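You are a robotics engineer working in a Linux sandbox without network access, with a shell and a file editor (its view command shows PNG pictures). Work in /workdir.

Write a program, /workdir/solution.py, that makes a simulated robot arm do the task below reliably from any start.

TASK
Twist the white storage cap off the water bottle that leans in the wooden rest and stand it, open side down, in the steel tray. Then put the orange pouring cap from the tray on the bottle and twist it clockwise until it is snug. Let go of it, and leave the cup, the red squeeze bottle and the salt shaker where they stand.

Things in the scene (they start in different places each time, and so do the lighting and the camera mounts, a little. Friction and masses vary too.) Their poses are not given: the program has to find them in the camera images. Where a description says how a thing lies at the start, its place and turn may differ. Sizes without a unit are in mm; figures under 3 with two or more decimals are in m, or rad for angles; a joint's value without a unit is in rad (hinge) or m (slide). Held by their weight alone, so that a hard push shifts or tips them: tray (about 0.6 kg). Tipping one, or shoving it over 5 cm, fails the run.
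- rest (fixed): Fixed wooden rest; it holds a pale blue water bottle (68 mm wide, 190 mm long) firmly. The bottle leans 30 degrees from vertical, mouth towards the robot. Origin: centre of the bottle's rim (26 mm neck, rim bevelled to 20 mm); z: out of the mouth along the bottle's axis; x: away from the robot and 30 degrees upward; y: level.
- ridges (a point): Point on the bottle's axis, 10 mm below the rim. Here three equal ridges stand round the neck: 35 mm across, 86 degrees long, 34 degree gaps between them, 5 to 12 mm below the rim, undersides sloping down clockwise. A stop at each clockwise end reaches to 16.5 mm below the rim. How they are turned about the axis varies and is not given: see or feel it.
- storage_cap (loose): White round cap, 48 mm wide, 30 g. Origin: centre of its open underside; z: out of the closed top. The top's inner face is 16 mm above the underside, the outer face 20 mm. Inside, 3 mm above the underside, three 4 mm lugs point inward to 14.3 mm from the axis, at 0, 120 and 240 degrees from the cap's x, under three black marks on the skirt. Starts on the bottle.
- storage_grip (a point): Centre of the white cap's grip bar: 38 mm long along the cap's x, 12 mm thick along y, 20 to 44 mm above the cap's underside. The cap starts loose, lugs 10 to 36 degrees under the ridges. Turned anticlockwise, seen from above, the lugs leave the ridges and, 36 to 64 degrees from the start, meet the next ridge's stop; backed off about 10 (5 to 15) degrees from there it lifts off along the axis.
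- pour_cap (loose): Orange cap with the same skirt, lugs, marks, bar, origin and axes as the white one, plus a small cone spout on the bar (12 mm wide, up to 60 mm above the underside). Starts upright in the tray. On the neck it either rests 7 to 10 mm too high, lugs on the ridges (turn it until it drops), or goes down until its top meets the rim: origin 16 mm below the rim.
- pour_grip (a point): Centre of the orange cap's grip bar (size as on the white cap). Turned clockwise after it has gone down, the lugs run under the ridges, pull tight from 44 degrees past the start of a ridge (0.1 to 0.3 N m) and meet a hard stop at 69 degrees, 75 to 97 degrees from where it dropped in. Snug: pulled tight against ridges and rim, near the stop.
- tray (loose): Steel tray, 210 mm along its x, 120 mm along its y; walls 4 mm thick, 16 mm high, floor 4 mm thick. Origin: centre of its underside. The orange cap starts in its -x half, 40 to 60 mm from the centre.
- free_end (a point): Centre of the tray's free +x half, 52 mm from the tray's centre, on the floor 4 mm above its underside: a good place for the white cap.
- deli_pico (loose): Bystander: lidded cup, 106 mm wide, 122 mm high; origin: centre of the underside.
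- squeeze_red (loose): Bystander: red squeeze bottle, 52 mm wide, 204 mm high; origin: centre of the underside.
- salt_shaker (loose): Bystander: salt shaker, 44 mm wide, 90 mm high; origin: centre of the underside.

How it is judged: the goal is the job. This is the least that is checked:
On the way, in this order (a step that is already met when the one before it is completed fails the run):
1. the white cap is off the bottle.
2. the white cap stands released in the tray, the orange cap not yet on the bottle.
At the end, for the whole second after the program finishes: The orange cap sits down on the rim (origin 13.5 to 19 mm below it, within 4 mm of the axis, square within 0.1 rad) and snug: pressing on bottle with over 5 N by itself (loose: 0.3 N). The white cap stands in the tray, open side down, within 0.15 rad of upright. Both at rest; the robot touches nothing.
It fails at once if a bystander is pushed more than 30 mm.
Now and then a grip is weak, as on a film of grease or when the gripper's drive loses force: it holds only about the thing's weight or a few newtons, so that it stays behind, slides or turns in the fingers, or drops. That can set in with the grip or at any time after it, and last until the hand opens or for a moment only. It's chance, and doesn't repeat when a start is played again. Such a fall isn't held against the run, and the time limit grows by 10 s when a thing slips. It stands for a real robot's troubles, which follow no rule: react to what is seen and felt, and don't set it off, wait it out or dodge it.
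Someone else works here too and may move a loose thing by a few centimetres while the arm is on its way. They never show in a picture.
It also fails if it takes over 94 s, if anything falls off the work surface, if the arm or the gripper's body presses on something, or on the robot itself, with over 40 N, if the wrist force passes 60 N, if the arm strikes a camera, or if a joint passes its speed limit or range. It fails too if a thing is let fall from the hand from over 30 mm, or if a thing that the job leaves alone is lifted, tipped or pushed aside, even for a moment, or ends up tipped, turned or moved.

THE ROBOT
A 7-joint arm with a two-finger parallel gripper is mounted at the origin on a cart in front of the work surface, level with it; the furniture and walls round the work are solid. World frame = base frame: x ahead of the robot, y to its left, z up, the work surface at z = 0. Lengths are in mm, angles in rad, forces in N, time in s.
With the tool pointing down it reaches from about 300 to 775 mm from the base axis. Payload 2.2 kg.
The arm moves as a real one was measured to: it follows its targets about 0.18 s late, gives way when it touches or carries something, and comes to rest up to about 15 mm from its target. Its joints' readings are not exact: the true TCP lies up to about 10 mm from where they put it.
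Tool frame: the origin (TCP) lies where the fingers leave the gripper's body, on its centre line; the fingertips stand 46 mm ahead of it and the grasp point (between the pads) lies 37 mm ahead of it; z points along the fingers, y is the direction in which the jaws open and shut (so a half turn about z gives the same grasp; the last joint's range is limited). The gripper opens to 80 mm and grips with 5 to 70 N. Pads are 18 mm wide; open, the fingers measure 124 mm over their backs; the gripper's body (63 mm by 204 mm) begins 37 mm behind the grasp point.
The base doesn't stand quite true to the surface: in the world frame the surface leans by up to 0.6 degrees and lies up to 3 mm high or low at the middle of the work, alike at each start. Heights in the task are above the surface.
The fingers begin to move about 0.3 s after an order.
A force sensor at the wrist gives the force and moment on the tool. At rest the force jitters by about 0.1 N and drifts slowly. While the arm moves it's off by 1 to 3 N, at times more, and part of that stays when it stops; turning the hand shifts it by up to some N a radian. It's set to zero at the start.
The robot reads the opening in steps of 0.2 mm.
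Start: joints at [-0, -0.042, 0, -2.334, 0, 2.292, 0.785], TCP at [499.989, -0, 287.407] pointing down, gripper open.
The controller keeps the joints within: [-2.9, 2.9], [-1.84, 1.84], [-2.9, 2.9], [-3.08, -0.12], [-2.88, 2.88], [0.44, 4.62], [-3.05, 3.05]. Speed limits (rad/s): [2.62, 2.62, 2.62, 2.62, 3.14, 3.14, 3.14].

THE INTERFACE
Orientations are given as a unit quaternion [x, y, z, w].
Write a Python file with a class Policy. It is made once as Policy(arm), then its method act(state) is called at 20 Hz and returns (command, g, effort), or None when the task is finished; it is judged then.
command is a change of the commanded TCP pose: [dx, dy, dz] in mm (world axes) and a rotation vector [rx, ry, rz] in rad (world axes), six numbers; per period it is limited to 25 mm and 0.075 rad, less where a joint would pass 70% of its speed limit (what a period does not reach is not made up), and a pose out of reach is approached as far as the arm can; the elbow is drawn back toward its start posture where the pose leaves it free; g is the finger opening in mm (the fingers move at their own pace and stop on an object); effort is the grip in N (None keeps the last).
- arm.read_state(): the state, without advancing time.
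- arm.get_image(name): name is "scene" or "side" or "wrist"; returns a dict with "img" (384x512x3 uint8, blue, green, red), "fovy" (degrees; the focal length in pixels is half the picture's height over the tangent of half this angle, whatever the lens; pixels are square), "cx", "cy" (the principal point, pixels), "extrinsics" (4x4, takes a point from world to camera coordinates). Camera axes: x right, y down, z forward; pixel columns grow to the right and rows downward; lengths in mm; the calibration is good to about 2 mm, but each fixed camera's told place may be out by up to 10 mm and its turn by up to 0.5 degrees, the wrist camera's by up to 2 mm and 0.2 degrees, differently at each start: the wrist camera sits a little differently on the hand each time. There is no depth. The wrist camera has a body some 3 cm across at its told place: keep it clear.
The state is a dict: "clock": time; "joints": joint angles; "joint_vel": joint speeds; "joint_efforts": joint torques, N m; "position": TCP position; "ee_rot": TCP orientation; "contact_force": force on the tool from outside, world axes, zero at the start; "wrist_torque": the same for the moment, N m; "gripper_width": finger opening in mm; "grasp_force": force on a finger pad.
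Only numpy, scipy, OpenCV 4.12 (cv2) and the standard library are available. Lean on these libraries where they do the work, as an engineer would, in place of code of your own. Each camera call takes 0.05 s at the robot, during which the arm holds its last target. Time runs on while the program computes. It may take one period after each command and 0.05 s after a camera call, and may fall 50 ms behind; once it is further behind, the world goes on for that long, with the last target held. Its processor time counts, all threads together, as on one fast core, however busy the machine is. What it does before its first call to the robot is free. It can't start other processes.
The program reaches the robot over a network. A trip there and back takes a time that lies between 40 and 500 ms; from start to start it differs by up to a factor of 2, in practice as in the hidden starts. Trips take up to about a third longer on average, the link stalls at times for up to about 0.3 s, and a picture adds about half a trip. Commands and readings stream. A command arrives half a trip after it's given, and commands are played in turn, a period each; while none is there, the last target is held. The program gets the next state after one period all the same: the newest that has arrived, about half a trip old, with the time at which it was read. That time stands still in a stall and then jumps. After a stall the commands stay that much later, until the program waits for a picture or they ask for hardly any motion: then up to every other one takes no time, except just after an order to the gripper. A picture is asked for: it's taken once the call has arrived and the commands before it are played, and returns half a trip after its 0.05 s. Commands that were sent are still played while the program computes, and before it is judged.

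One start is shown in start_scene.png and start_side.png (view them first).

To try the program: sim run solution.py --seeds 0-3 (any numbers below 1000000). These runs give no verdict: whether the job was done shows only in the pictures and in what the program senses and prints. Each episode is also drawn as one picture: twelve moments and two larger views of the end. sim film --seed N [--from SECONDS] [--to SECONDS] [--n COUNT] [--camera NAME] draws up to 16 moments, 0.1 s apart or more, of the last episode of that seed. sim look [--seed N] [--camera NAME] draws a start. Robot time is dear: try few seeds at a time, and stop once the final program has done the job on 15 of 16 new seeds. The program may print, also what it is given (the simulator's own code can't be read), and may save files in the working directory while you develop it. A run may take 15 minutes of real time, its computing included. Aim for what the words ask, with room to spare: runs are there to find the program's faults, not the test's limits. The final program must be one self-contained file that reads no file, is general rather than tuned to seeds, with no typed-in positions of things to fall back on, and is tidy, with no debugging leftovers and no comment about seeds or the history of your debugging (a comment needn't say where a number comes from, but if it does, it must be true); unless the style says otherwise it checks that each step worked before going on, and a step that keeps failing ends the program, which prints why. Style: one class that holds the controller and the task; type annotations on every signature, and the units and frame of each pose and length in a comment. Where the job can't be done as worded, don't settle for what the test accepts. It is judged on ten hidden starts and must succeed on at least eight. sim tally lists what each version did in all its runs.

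View /workdir/start_scene.png

View /workdir/start_side.png

```bash
cd /workdir; ls -la; sim --help; sim run --help; sim look --help; sim film --help; nproc; python3 --version
```

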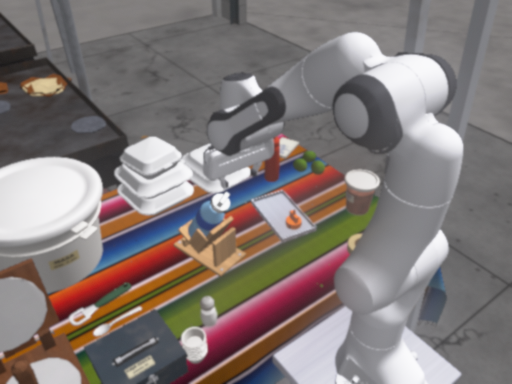

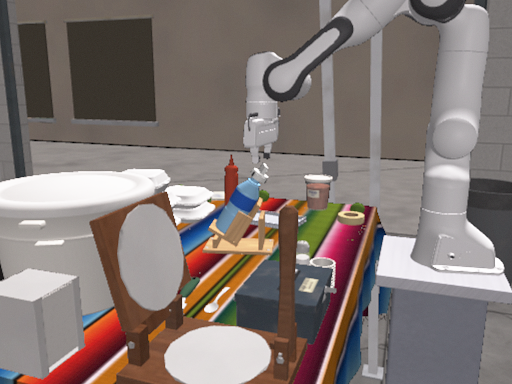

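```text
total 544
drwxr-xr-x  3 agent agent   4096 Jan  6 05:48 .
drwxr-xr-x 23 root  root    4096 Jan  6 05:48 ..
drwxr-xr-x  2 agent agent   4096 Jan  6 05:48 pics
-rw-r--r--  1 agent agent 254917 Jan  1  1970 start_scene.png
-rw-r--r--  1 agent agent 283984 Jan  1  1970 start_side.png
usage: sim [-h] {run,look,film,tally} ...

positional arguments:
  {run,look,film,tally}

options:
  -h, --help            show this help message and exit
usage: sim run [-h] [--seeds SEEDS] [--film] program

positional arguments:
  program

options:
  -h, --help     show this help message and exit
  --seeds SEEDS
  --film
usage: sim look [-h] [--seed SEED] [--camera CAMERA]

options:
  -h, --help       show this help message and exit
  --seed SEED
  --camera CAMERA
usage: sim film [-h] [--seed SEED] [--from START] [--to STOP] [--n N]
                [--camera CAMERA]

options:
  -h, --help       show this help message and exit
  --seed SEED
  --from START
  --to STOP
  --n N
  --camera CAMERA
4
Python 3.13.15
```

```bash
cd /workdir; for s in 0 1 2 3; do sim look --seed $s --camera wrist; done; sim look --seed 1; ls pics; python3 -c "import numpy,scipy,cv2;print(numpy.__version__,scipy.__version__,cv2.__version__)"; pip list 2>/dev/null
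```

```text
picture: /workdir/pics/look_1.png
picture: /workdir/pics/look_2.png
picture: /workdir/pics/look_3.png
picture: /workdir/pics/look_4.png
picture: /workdir/pics/look_5.png
look_1.png
look_2.png
look_3.png
look_4.png
look_5.png
2.3.5 1.16.1 4.12.0
```

View /workdir/pics/look_1.png

View /workdir/pics/look_2.png

View /workdir/pics/look_5.png

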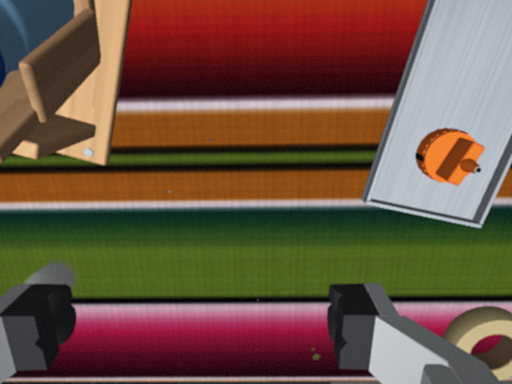

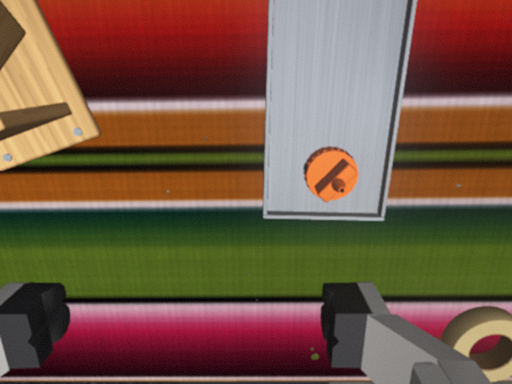

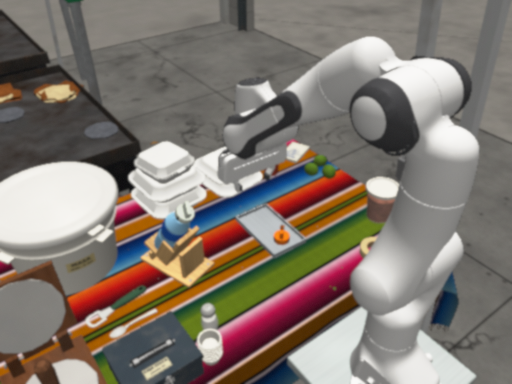

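```bash
mkdir -p /workdir/d; cd /workdir; cat > probe.py <<'E'
import numpy as np, pickle, time, cv2
from scipy.spatial.transform import Rotation as R
class Policy:
    def __init__(s, arm):
        s.arm=arm; s.g=s.run(); s.log=[]; s.im=[]
    def act(s, st):
        s.st=st; s.log.append(st)
        try: return next(s.g)
        except StopIteration: return None
    def snap(s,n):
        a=s.arm.read_state(); im=s.arm.get_image(n); b=s.arm.read_state()
        s.im.append((n,im,a,b)); print(n,a['clock'],b['clock'],im['fovy'],im['cx'],im['cy'],list(im.keys()))
    def run(s):
        print(s.st)
        for n in ('scene','side','wrist'): s.snap(n)
        for d in ([0,0,150],[100,120,0],[0,-240,0]):
            for i in range(20):
                w=(1-np.cos(2*np.pi*(i+.5)/20))/20
                yield (list(np.array(d)*w)+[0,0,0],80,20)
            for i in range(20): yield ([0]*6,80,20)
            s.snap('wrist')
        s.snap('scene')
        pickle.dump((s.im,s.log),open('d/p%d.pkl'%(time.time()*10%1e8),'wb'))
E
sim run probe.py --seeds 0-1; ls d
```

```text
seed 0: ran (8.52 s)
  peaks (forces smoothed over 0.04 s; joint_speed as a share of its limit): {'wrist_N': 2.71, 'joint_speed': 0.29}
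  printed:
    {'clock': 0.0, 'joints': array([-1.20280603e-04, -4.12001271e-02,  1.38818831e-04, -2.33598545e+00,
            3.92016451e-08,  2.29231412e+00,  7.85438086e-01]), 'joint_vel': array([-0.003493  , -0.00123168, -0.00288986,  0.00014991,  0.00148625,
            0.005149  ,  0.00055588]), 'joint_efforts': array([ 8.19158148e-02, -2.68891104e+01,  6.88839466e-02,  2.10537054e+01,
            4.66667870e-01,  2.36786589e+00,  1.08923839e-02]), 'position': array([4.99313938e+02, 8.93374826e-03, 2.86366139e+02]), 'ee_rot': array([ 9.99999237e-01, -1.13460049e-05, -1.23560191e-03,  2.88092430e-06]), 'contact_force': array([0., 0., 0.]), 'wrist_torque': array([-0.00165366, -0.00106965, -0.00248737]), 'grasp_force': 0.0, 'gripper_width': 80.608}
    scene 0.0 0.125 44.29889290295175 259.3592182168362 192.61845539300313 ['img', 'fovy', 'cx', 'cy', 'extrinsics']
    side 0.125 0.2667 46.7676695454793 260.85127325990317 185.96700823970846 ['img', 'fovy', 'cx', 'cy', 'extrinsics']
    wrist 0.2667 0.475 58.50466926322908 255.8727794325851 188.06053226763464 ['img', 'fovy', 'cx', 'cy', 'extrinsics']
    wrist 2.475 2.65 58.50466926322908 255.8727794325851 188.06053226763464 ['img', 'fovy', 'cx', 'cy', 'extrinsics']
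    wrist 4.65 4.85 58.50466926322908 255.8727794325851 188.06053226763464 ['img', 'fovy', 'cx', 'cy', 'extrinsics']
    wrist 6.8417 7.0167 58.50466926322908 255.8727794325851 188.06053226763464 ['img', 'fovy', 'cx', 'cy', 'extrinsics']
    scene 7.0167 7.1917 44.29889290295175 259.3592182168362 192.61845539300313 ['img', 'fovy', 'cx', 'cy', 'extrinsics']
seed 1: ran (9.02 s)
  peaks (forces smoothed over 0.04 s; joint_speed as a share of its limit): {'wrist_N': 2.78, 'joint_speed': 0.29}
  printed:
    {'clock': 0.0, 'joints': array([-9.57238399e-05, -4.11776220e-02,  1.04572243e-04, -2.33600990e+00,
            6.97618548e-06,  2.29237908e+00,  7.85389548e-01]), 'joint_vel': array([-2.98882583e-03,  4.87572981e-05,  3.68812364e-03,  3.13260391e-03,
            1.91903682e-03,  2.53192572e-03,  1.54365936e-03]), 'joint_efforts': array([ 8.50490511e-02, -2.68657962e+01,  8.00919583e-02,  2.10814584e+01,
            4.87435912e-01,  2.37682019e+00,  1.05273453e-02]), 'position': array([4.99315199e+02, 4.67361092e-03, 2.86350082e+02]), 'ee_rot': array([ 9.99999248e-01,  5.79926953e-06, -1.22659926e-03, -4.62690263e-07]), 'contact_force': array([0., 0., 0.]), 'wrist_torque': array([ 0.00245456, -0.00561593,  0.00166153]), 'grasp_force': 0.0, 'gripper_width': 80.608}
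    scene 0.0 0.175 44.29889290295175 259.3592182168362 192.61845539300313 ['img', 'fovy', 'cx', 'cy', 'extrinsics']
    side 0.175 0.4 46.7676695454793 260.85127325990317 185.96700823970846 ['img', 'fovy', 'cx', 'cy', 'extrinsics']
    wrist 0.4 0.6583 58.50466926322908 255.8727794325851 188.06053226763464 ['img', 'fovy', 'cx', 'cy', 'extrinsics']
    wrist 2.6583 2.9167 58.50466926322908 255.8727794325851 188.06053226763464 ['img', 'fovy', 'cx', 'cy', 'extrinsics']
    wrist 4.9083 5.175 58.50466926322908 255.8727794325851 188.06053226763464 ['img', 'fovy', 'cx', 'cy', 'extrinsics']
    wrist 7.1667 7.4417 58.50466926322908 255.8727794325851 188.06053226763464 ['img', 'fovy', 'cx', 'cy', 'extrinsics']
    scene 7.4417 7.6667 44.29889290295175 259.3592182168362 192.61845539300313 ['img', 'fovy', 'cx', 'cy', 'extrinsics']
seed 0 drawn, picture: /workdir/pics/film_2_0.png
seed 1 drawn, picture: /workdir/pics/film_2_1.png
2 run
p92145423.pkl
p92145430.pkl
```

```bash
cd /workdir; cat > v.py <<'E'
import pickle,numpy as np,cv2,glob
from scipy.spatial.transform import Rotation as R
np.set_printoptions(precision=3,suppress=True,linewidth=150)
rows=[]
for f in sorted(glob.glob('d/p*.pkl')):
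    ims,log=pickle.load(open(f,'rb'))
    for n,im,a,b in ims:
        T=np.linalg.inv(im['extrinsics'])
        if n=='wrist':
            H=np.eye(4);H[:3,:3]=R.from_quat(b['ee_rot']).as_matrix();H[:3,3]=b['position']
            T=np.linalg.inv(H)@T
            print(b['position'],R.from_quat(b['ee_rot']).as_euler('xyz'),b['contact_force'])
        print(n,T[:3,3],R.from_matrix(T[:3,:3]).as_euler('xyz',degrees=True))
    rows.append(np.hstack([i[1]['img'] for i in ims[3:6]]))
print(T)
for s in log[:45]: print(s['clock'],s['position'],s['contact_force'],s['wrist_torque'])
cv2.imwrite('pics/a.png',np.vstack(rows))
E
python3 v.py
```

View /workdir/pics/a.png

```text
scene [-351.132  583.246  985.197] [-127.632    1.085 -128.98 ]
side [  97.827 1222.038  418.975] [-101.328    0.526 -161.984]
[499.326  -0.014 286.362] [ 3.142  0.002 -0.   ] [ 0.033 -0.1   -0.169]
wrist [ 66.943  18.818 -47.401] [-18.111  -0.01   90.013]
[497.91   -0.011 432.873] [ 3.142 -0.008 -0.   ] [ 0.233  0.2   -0.365]
wrist [ 66.945  18.817 -47.381] [-18.113  -0.009  90.011]
[596.816 119.716 430.424] [-3.13  -0.004  0.017] [-0.09  -0.048 -0.147]
wrist [ 66.957  18.881 -47.436] [-18.11   -0.029  90.015]
[ 596.73  -118.157  430.562] [ 3.13  -0.001 -0.008] [-0.152  0.085 -0.018]
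wrist [ 66.956  18.776 -47.399] [-18.115   0.01   90.012]
scene [-351.132  583.246  985.197] [-127.632    1.085 -128.98 ]
scene [-333.233  602.794  983.92 ] [-127.329    0.128 -126.604]
side [ 115.571 1226.708  442.603] [-102.401    0.182 -163.039]
[499.321   0.    286.357] [-3.142  0.002 -0.   ] [ 0.093 -0.049 -0.096]
wrist [ 66.947  18.832 -47.409] [-18.11   -0.007  90.012]
[497.92    0.    432.604] [ 3.142 -0.008 -0.   ] [0.099 0.16  0.037]
wrist [ 66.947  18.832 -47.386] [-18.113  -0.008  90.013]
[596.792 119.694 430.477] [-3.13  -0.004  0.017] [-0.077  0.052 -0.016]
wrist [ 66.959  18.864 -47.391] [-18.113  -0.029  90.011]
[ 596.723 -118.2    430.565] [ 3.13  -0.002 -0.008] [-0.106 -0.113  0.244]
wrist [ 66.948  18.718 -47.41 ] [-18.118   0.018  90.012]
scene [-333.233  602.794  983.92 ] [-127.329    0.128 -126.604]
[[  -0.596   -0.486    0.639 -333.233]
 [  -0.803    0.363   -0.473  602.794]
 [  -0.002   -0.795   -0.606  983.92 ]
 [   0.       0.       0.       1.   ]]
0.0 [499.315   0.005 286.35 ] [0. 0. 0.] [ 0.002 -0.006  0.002]
0.7 [499.313  -0.012 286.351] [0.012 0.181 0.035] [ 0.006 -0.001 -0.002]
0.7417 [499.322   0.004 286.365] [ 0.032 -0.116  0.149] [ 0.007 -0.001  0.006]
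0.8167 [499.33    0.007 286.364] [-0.063  0.098 -0.026] [ 0.002 -0.002  0.006]
0.85 [499.328   0.008 286.374] [-0.037  0.013  0.141] [ 0.002 -0.007  0.   ]
0.9167 [499.321   0.003 286.377] [ 0.045 -0.131  0.041] [-0.001 -0.001 -0.006]
0.9583 [499.324   0.026 286.358] [-0.015  0.129  0.041] [-0.003  0.001 -0.003]
1.0167 [499.312   0.007 286.335] [0.052 0.045 0.094] [ 0.003 -0.001 -0.009]
1.05 [499.323  -0.015 286.351] [ 0.049 -0.089 -0.007] [ 0.001 -0.002  0.   ]
1.1083 [499.362   0.008 286.468] [-0.359  0.148 -0.432] [ 0.     0.021 -0.003]
1.1417 [499.449   0.003 286.921] [-0.525 -0.03  -1.312] [-0.011  0.003  0.   ]
1.2167 [499.743   0.005 290.684] [-0.252  0.138 -1.737] [0.001 0.012 0.005]
1.2583 [500.019   0.009 295.147] [-0.11   0.758 -1.967] [-0.008  0.017  0.004]
1.3 [500.437   0.002 301.617] [-0.528 -0.011 -0.285] [-0.009  0.008 -0.007]
1.35 [501.034  -0.016 311.985] [-0.054 -0.032 -0.931] [-0.014  0.    -0.002]
1.4167 [501.765  -0.011 329.764] [ 1.299 -0.144 -1.145] [-0.008 -0.005 -0.001]
1.4667 [502.026  -0.022 345.121] [ 0.835  1.36  -1.917] [-0.013 -0.025 -0.001]
1.4667 [502.026  -0.022 345.121] [ 0.835  1.36  -1.917] [-0.013 -0.025 -0.001]
1.5417 [501.757   0.003 369.239] [-0.096  0.367  0.973] [-0.008 -0.025  0.005]
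1.575 [501.378  -0.004 379.576] [-0.19   1.405 -0.693] [-0.014 -0.009  0.001]
1.6583 [499.982   0.005 402.404] [-0.657  1.787  0.482] [-0.006  0.01  -0.002]
1.7167 [499.004  -0.015 414.936] [-0.842 -0.381  1.057] [-0.001  0.028  0.002]
1.7583 [498.455   0.01  421.821] [-1.058 -0.121  1.388] [ 0.     0.032 -0.005]
1.8167 [498.032  -0.002 428.416] [-0.004  0.851  1.813] [-0.002  0.04  -0.004]
1.8667 [498.007  -0.011 431.531] [-0.518  0.328  2.414] [-0.01   0.034  0.005]
1.9167 [498.158   0.02  432.71 ] [0.269 0.053 0.633] [-0.004 -0.016 -0.001]
1.9667 [498.126  -0.023 432.728] [-0.159  0.267 -0.253] [-0.005  0.036  0.001]
2.0083 [498.05   -0.012 432.655] [ 0.211 -0.112 -0.302] [-0.007  0.022 -0.005]
2.0583 [497.991   0.01  432.619] [-0.087  0.049 -0.166] [-0.003  0.018  0.002]
2.1 [497.958   0.01  432.612] [0.093 0.086 0.364] [0.001 0.018 0.005]
2.1583 [497.932   0.001 432.606] [ 0.035 -0.101 -0.071] [-0.009  0.02   0.005]
2.2083 [497.932   0.002 432.62 ] [ 0.184  0.049 -0.108] [-0.004  0.012  0.   ]
2.2667 [497.927  -0.016 432.604] [ 0.109 -0.014  0.04 ] [-0.001  0.014 -0.001]
2.3083 [497.923  -0.002 432.585] [0.087 0.101 0.07 ] [-0.003  0.017  0.   ]
2.3667 [497.913  -0.013 432.58 ] [ 0.177 -0.043 -0.117] [-0.003  0.014 -0.006]
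2.4 [497.909   0.012 432.561] [-0.114 -0.014  0.128] [ 0.001  0.019 -0.001]
2.45 [497.91   -0.025 432.577] [ 0.074  0.055 -0.002] [-0.005  0.015  0.004]
2.5083 [497.913   0.014 432.59 ] [-0.02   0.173 -0.096] [0.    0.024 0.001]
2.5583 [497.926  -0.041 432.601] [ 0.04   0.183 -0.114] [-0.003  0.017  0.001]
2.6167 [497.904  -0.018 432.588] [0.087 0.038 0.102] [-0.003  0.018  0.001]
2.6583 [497.929   0.001 432.593] [ 0.032 -0.031 -0.055] [0.001 0.007 0.007]
2.9583 [497.915   0.003 432.591] [-0.111  0.066  0.058] [-0.004  0.015  0.006]
3.0167 [497.918   0.019 432.577] [ 0.095  0.175 -0.117] [0.005 0.02  0.001]
3.075 [497.909   0.004 432.572] [-0.002  0.03  -0.007] [0.002 0.015 0.006]
3.1167 [497.927  -0.01  432.59 ] [ 0.109  0.092 -0.008] [-0.008  0.014 -0.003]
```

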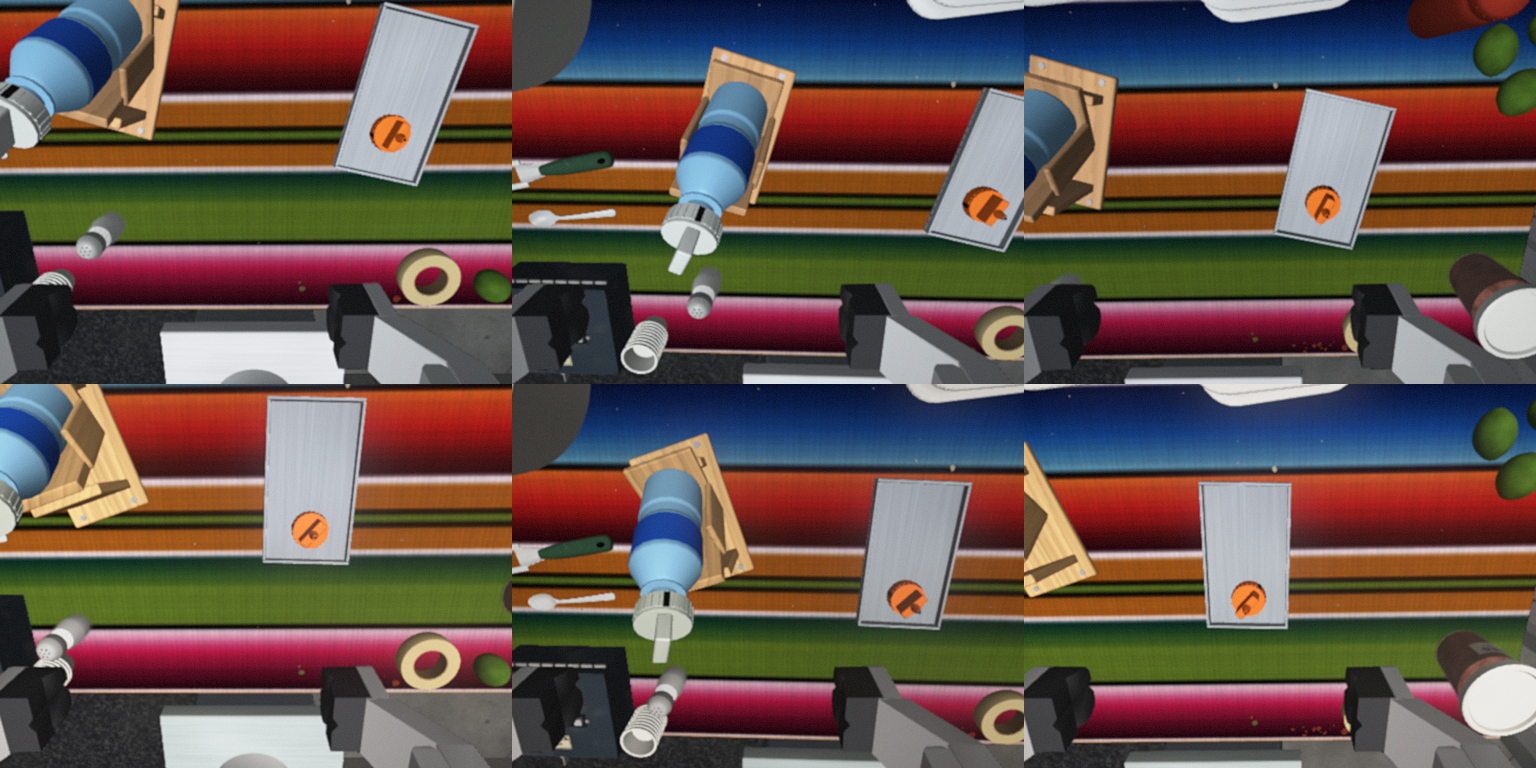

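```bash
cd /workdir; rm pics/look*; for s in $(seq 2 13); do sim look --seed $s --camera scene; done >l.txt; for s in $(seq 2 13); do sim look --seed $s --camera wrist; done > l2.txt; python3 - <<'E'
import cv2,numpy as np
for f,o in (('l.txt','a'),('l2.txt','b')):
    ims=[cv2.imread(l.split()[-1]) for l in open(f)]
    if o=='a': ims=[cv2.resize(i[110:350,100:420],(512,384),interpolation=cv2.INTER_CUBIC) for i in ims]
    cv2.imwrite('pics/%s.png'%o,np.vstack([np.hstack(ims[i:i+4]) for i in (0,4,8)]))
E
```

View /workdir/pics/a.png

View /workdir/pics/b.png

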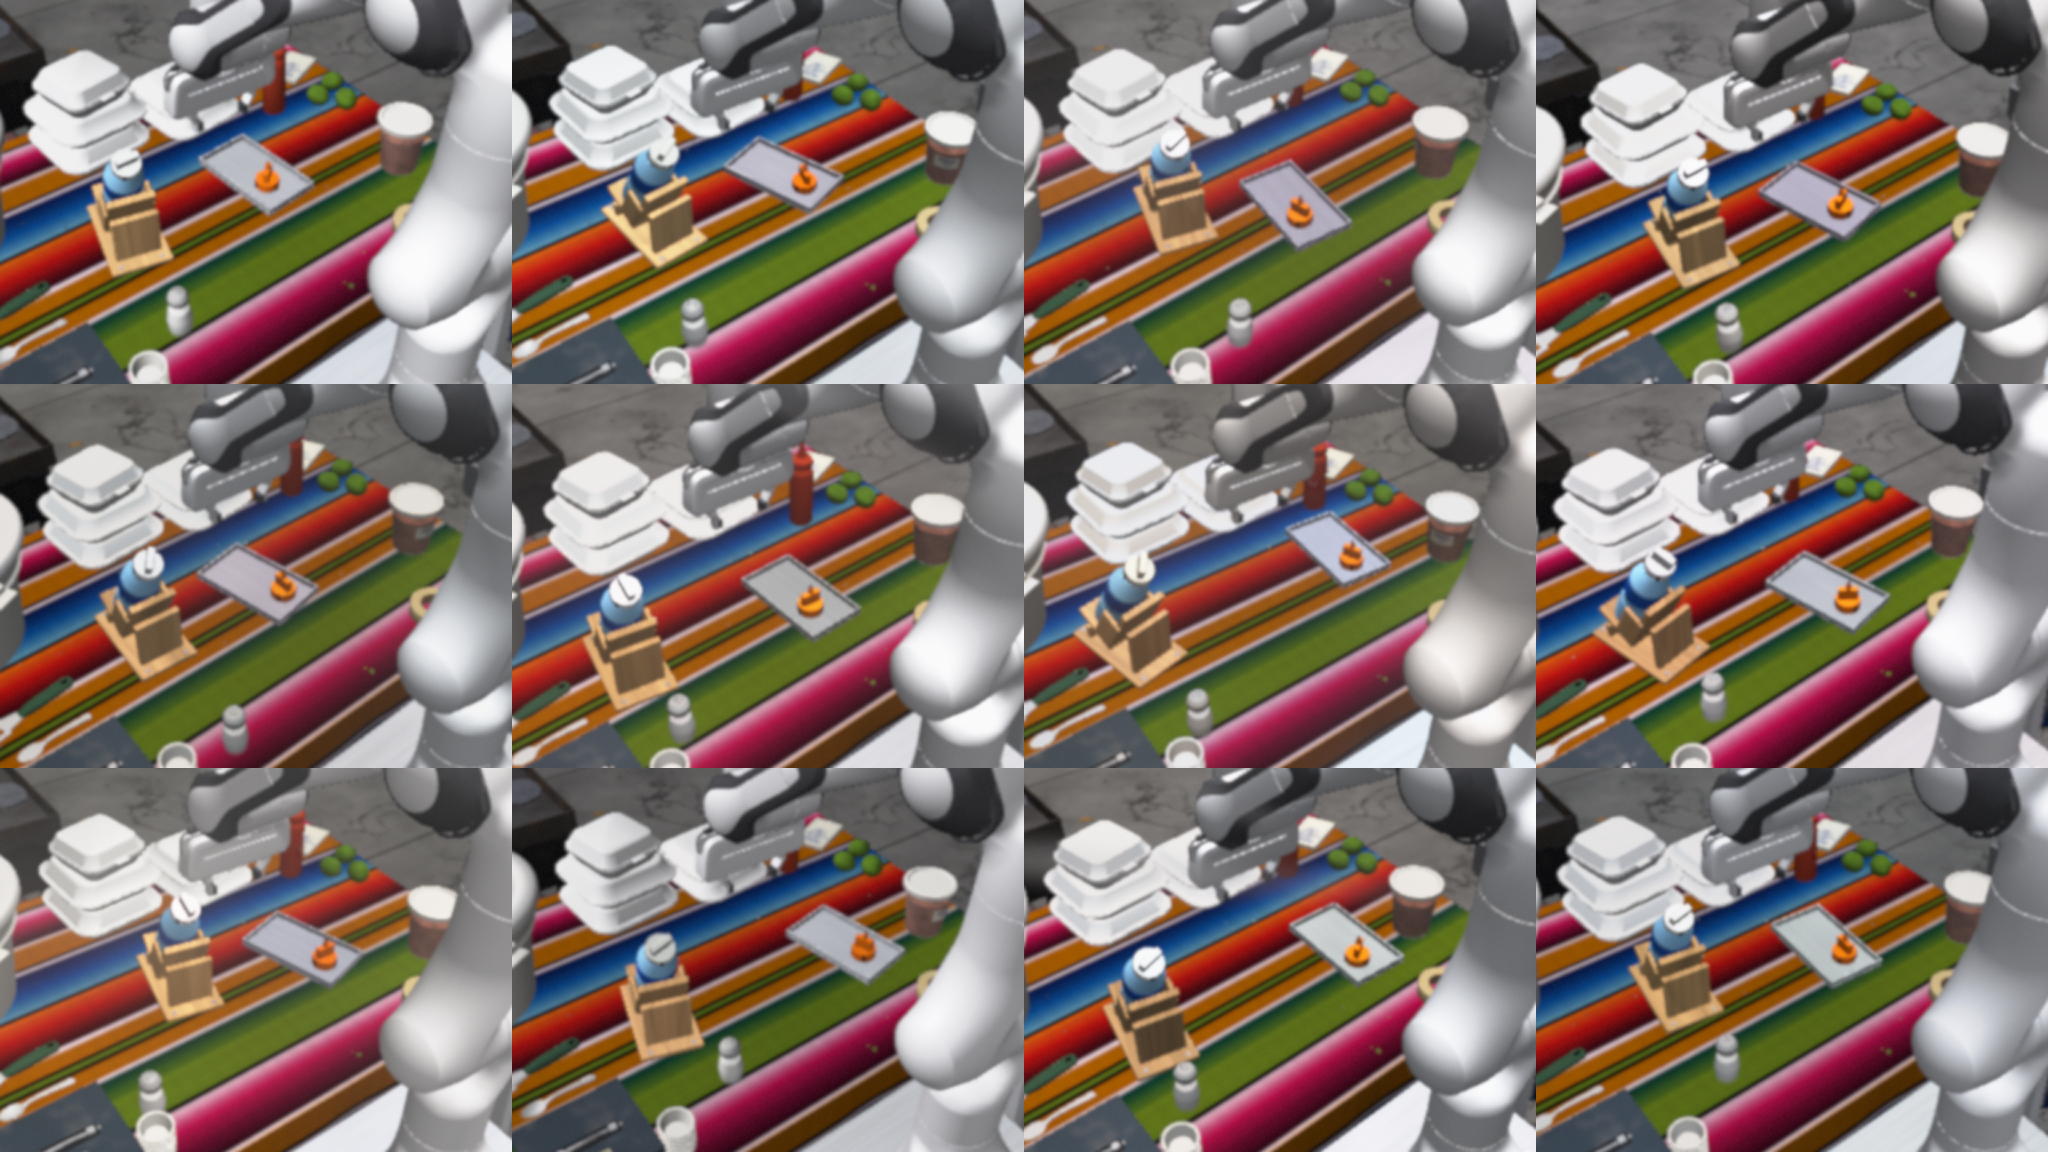

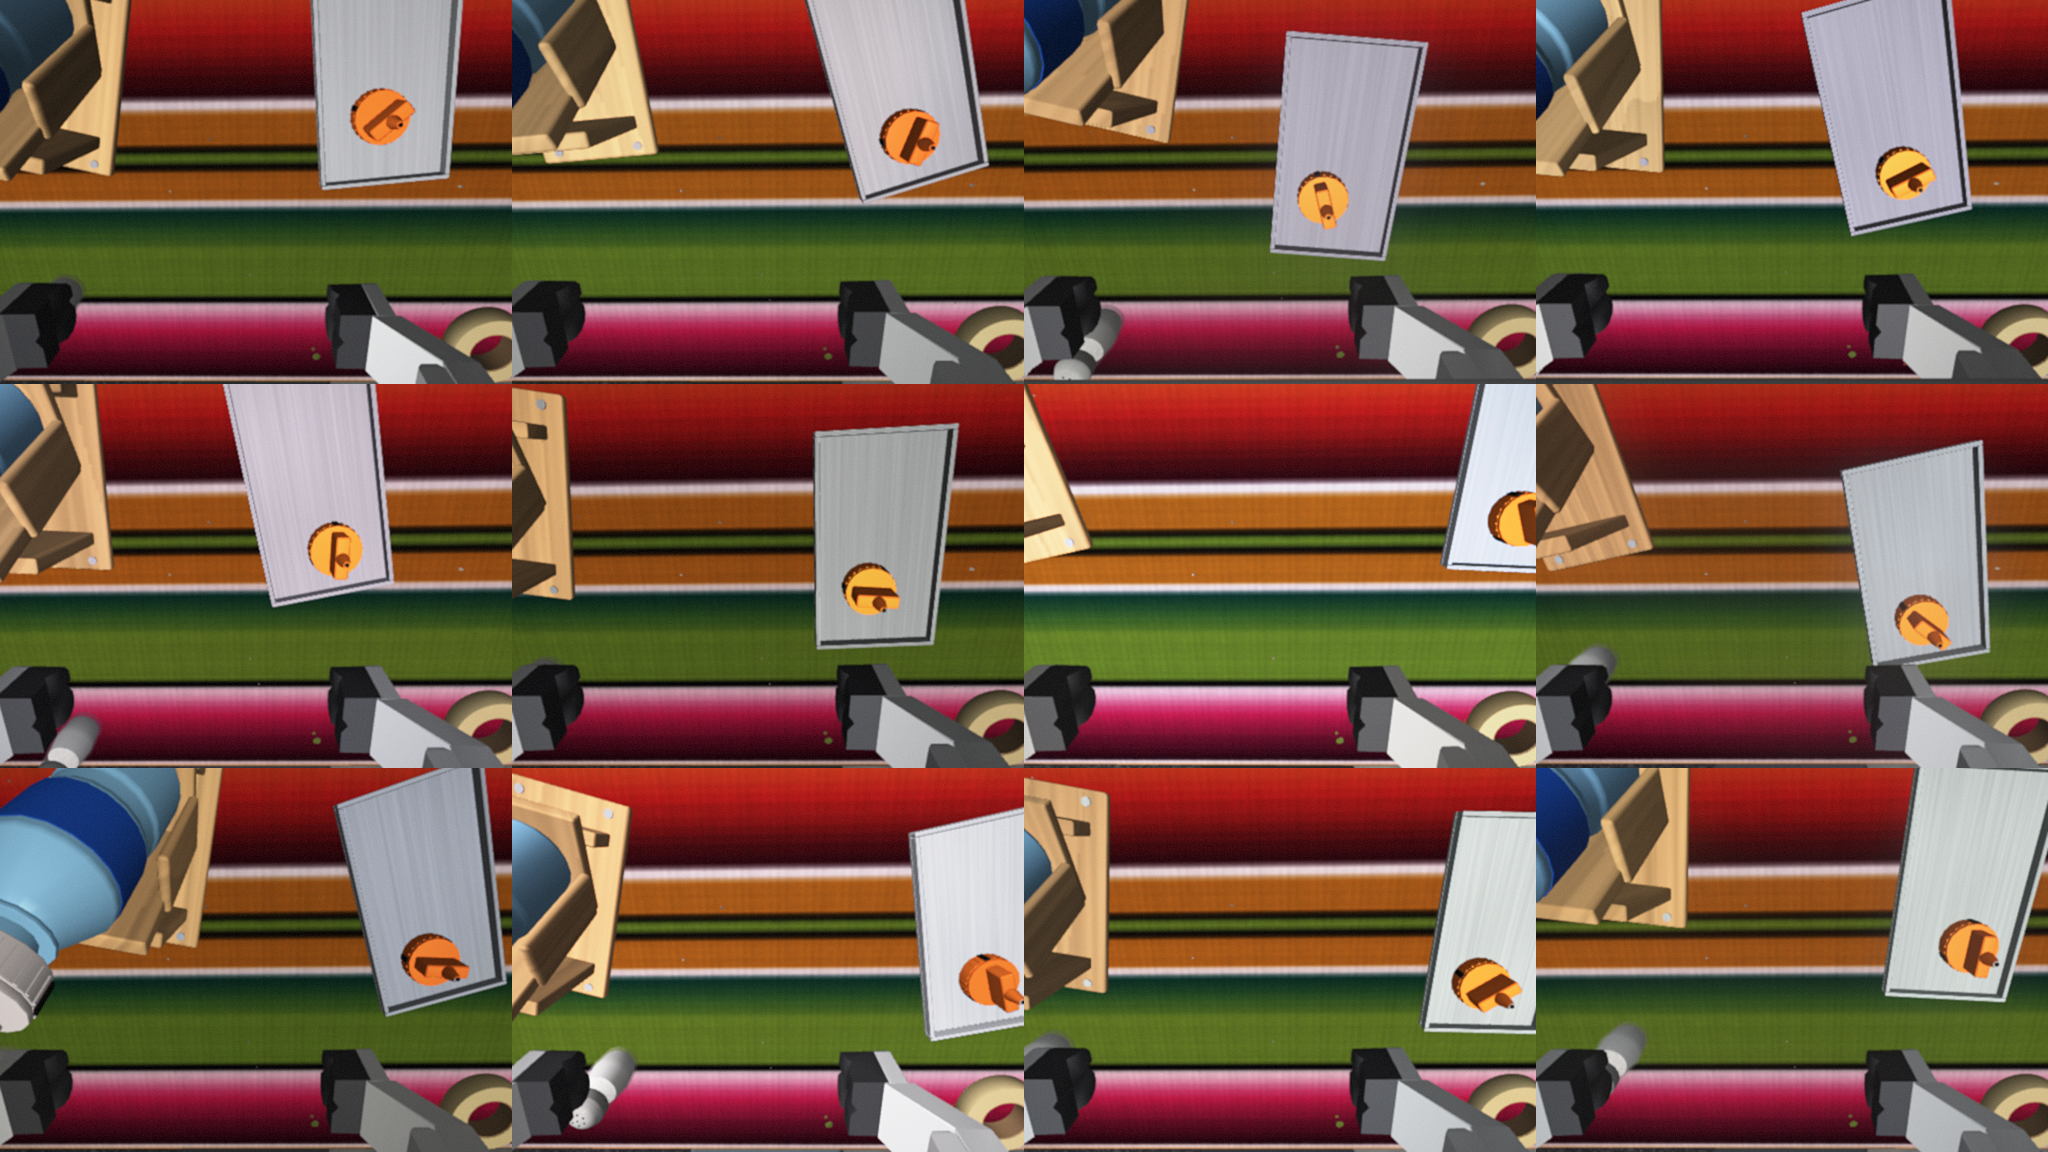

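```bash
cd /workdir; cat > v2.py <<'E'
import pickle,numpy as np,cv2,glob
np.set_printoptions(precision=1,suppress=True,linewidth=150)
rows=[]
for f in sorted(glob.glob('d/p*.pkl')):
    ims,log=pickle.load(open(f,'rb'))
    im=ims[4][1]; E=im['extrinsics']; T=np.linalg.inv(E); fo=192/np.tan(np.radians(im['fovy']/2))
    rows.append(cv2.resize(im['img'][30:300,90:300],None,fx=4,fy=4,interpolation=cv2.INTER_CUBIC))
    u,v,w=((179,237,59),(151,238,60))[len(rows)-1]
    d=np.array([(u-im['cx'])/fo,(v-im['cy'])/fo,1])*fo*48/w
    print(T[:3,:3]@d+T[:3,3])
cv2.imwrite('pics/a.png',np.hstack(rows))
E
python3 v2.py
```

View /workdir/pics/a.png

```text
[539.2 164.9 225.5]
[540.1 186.2 230.2]
```

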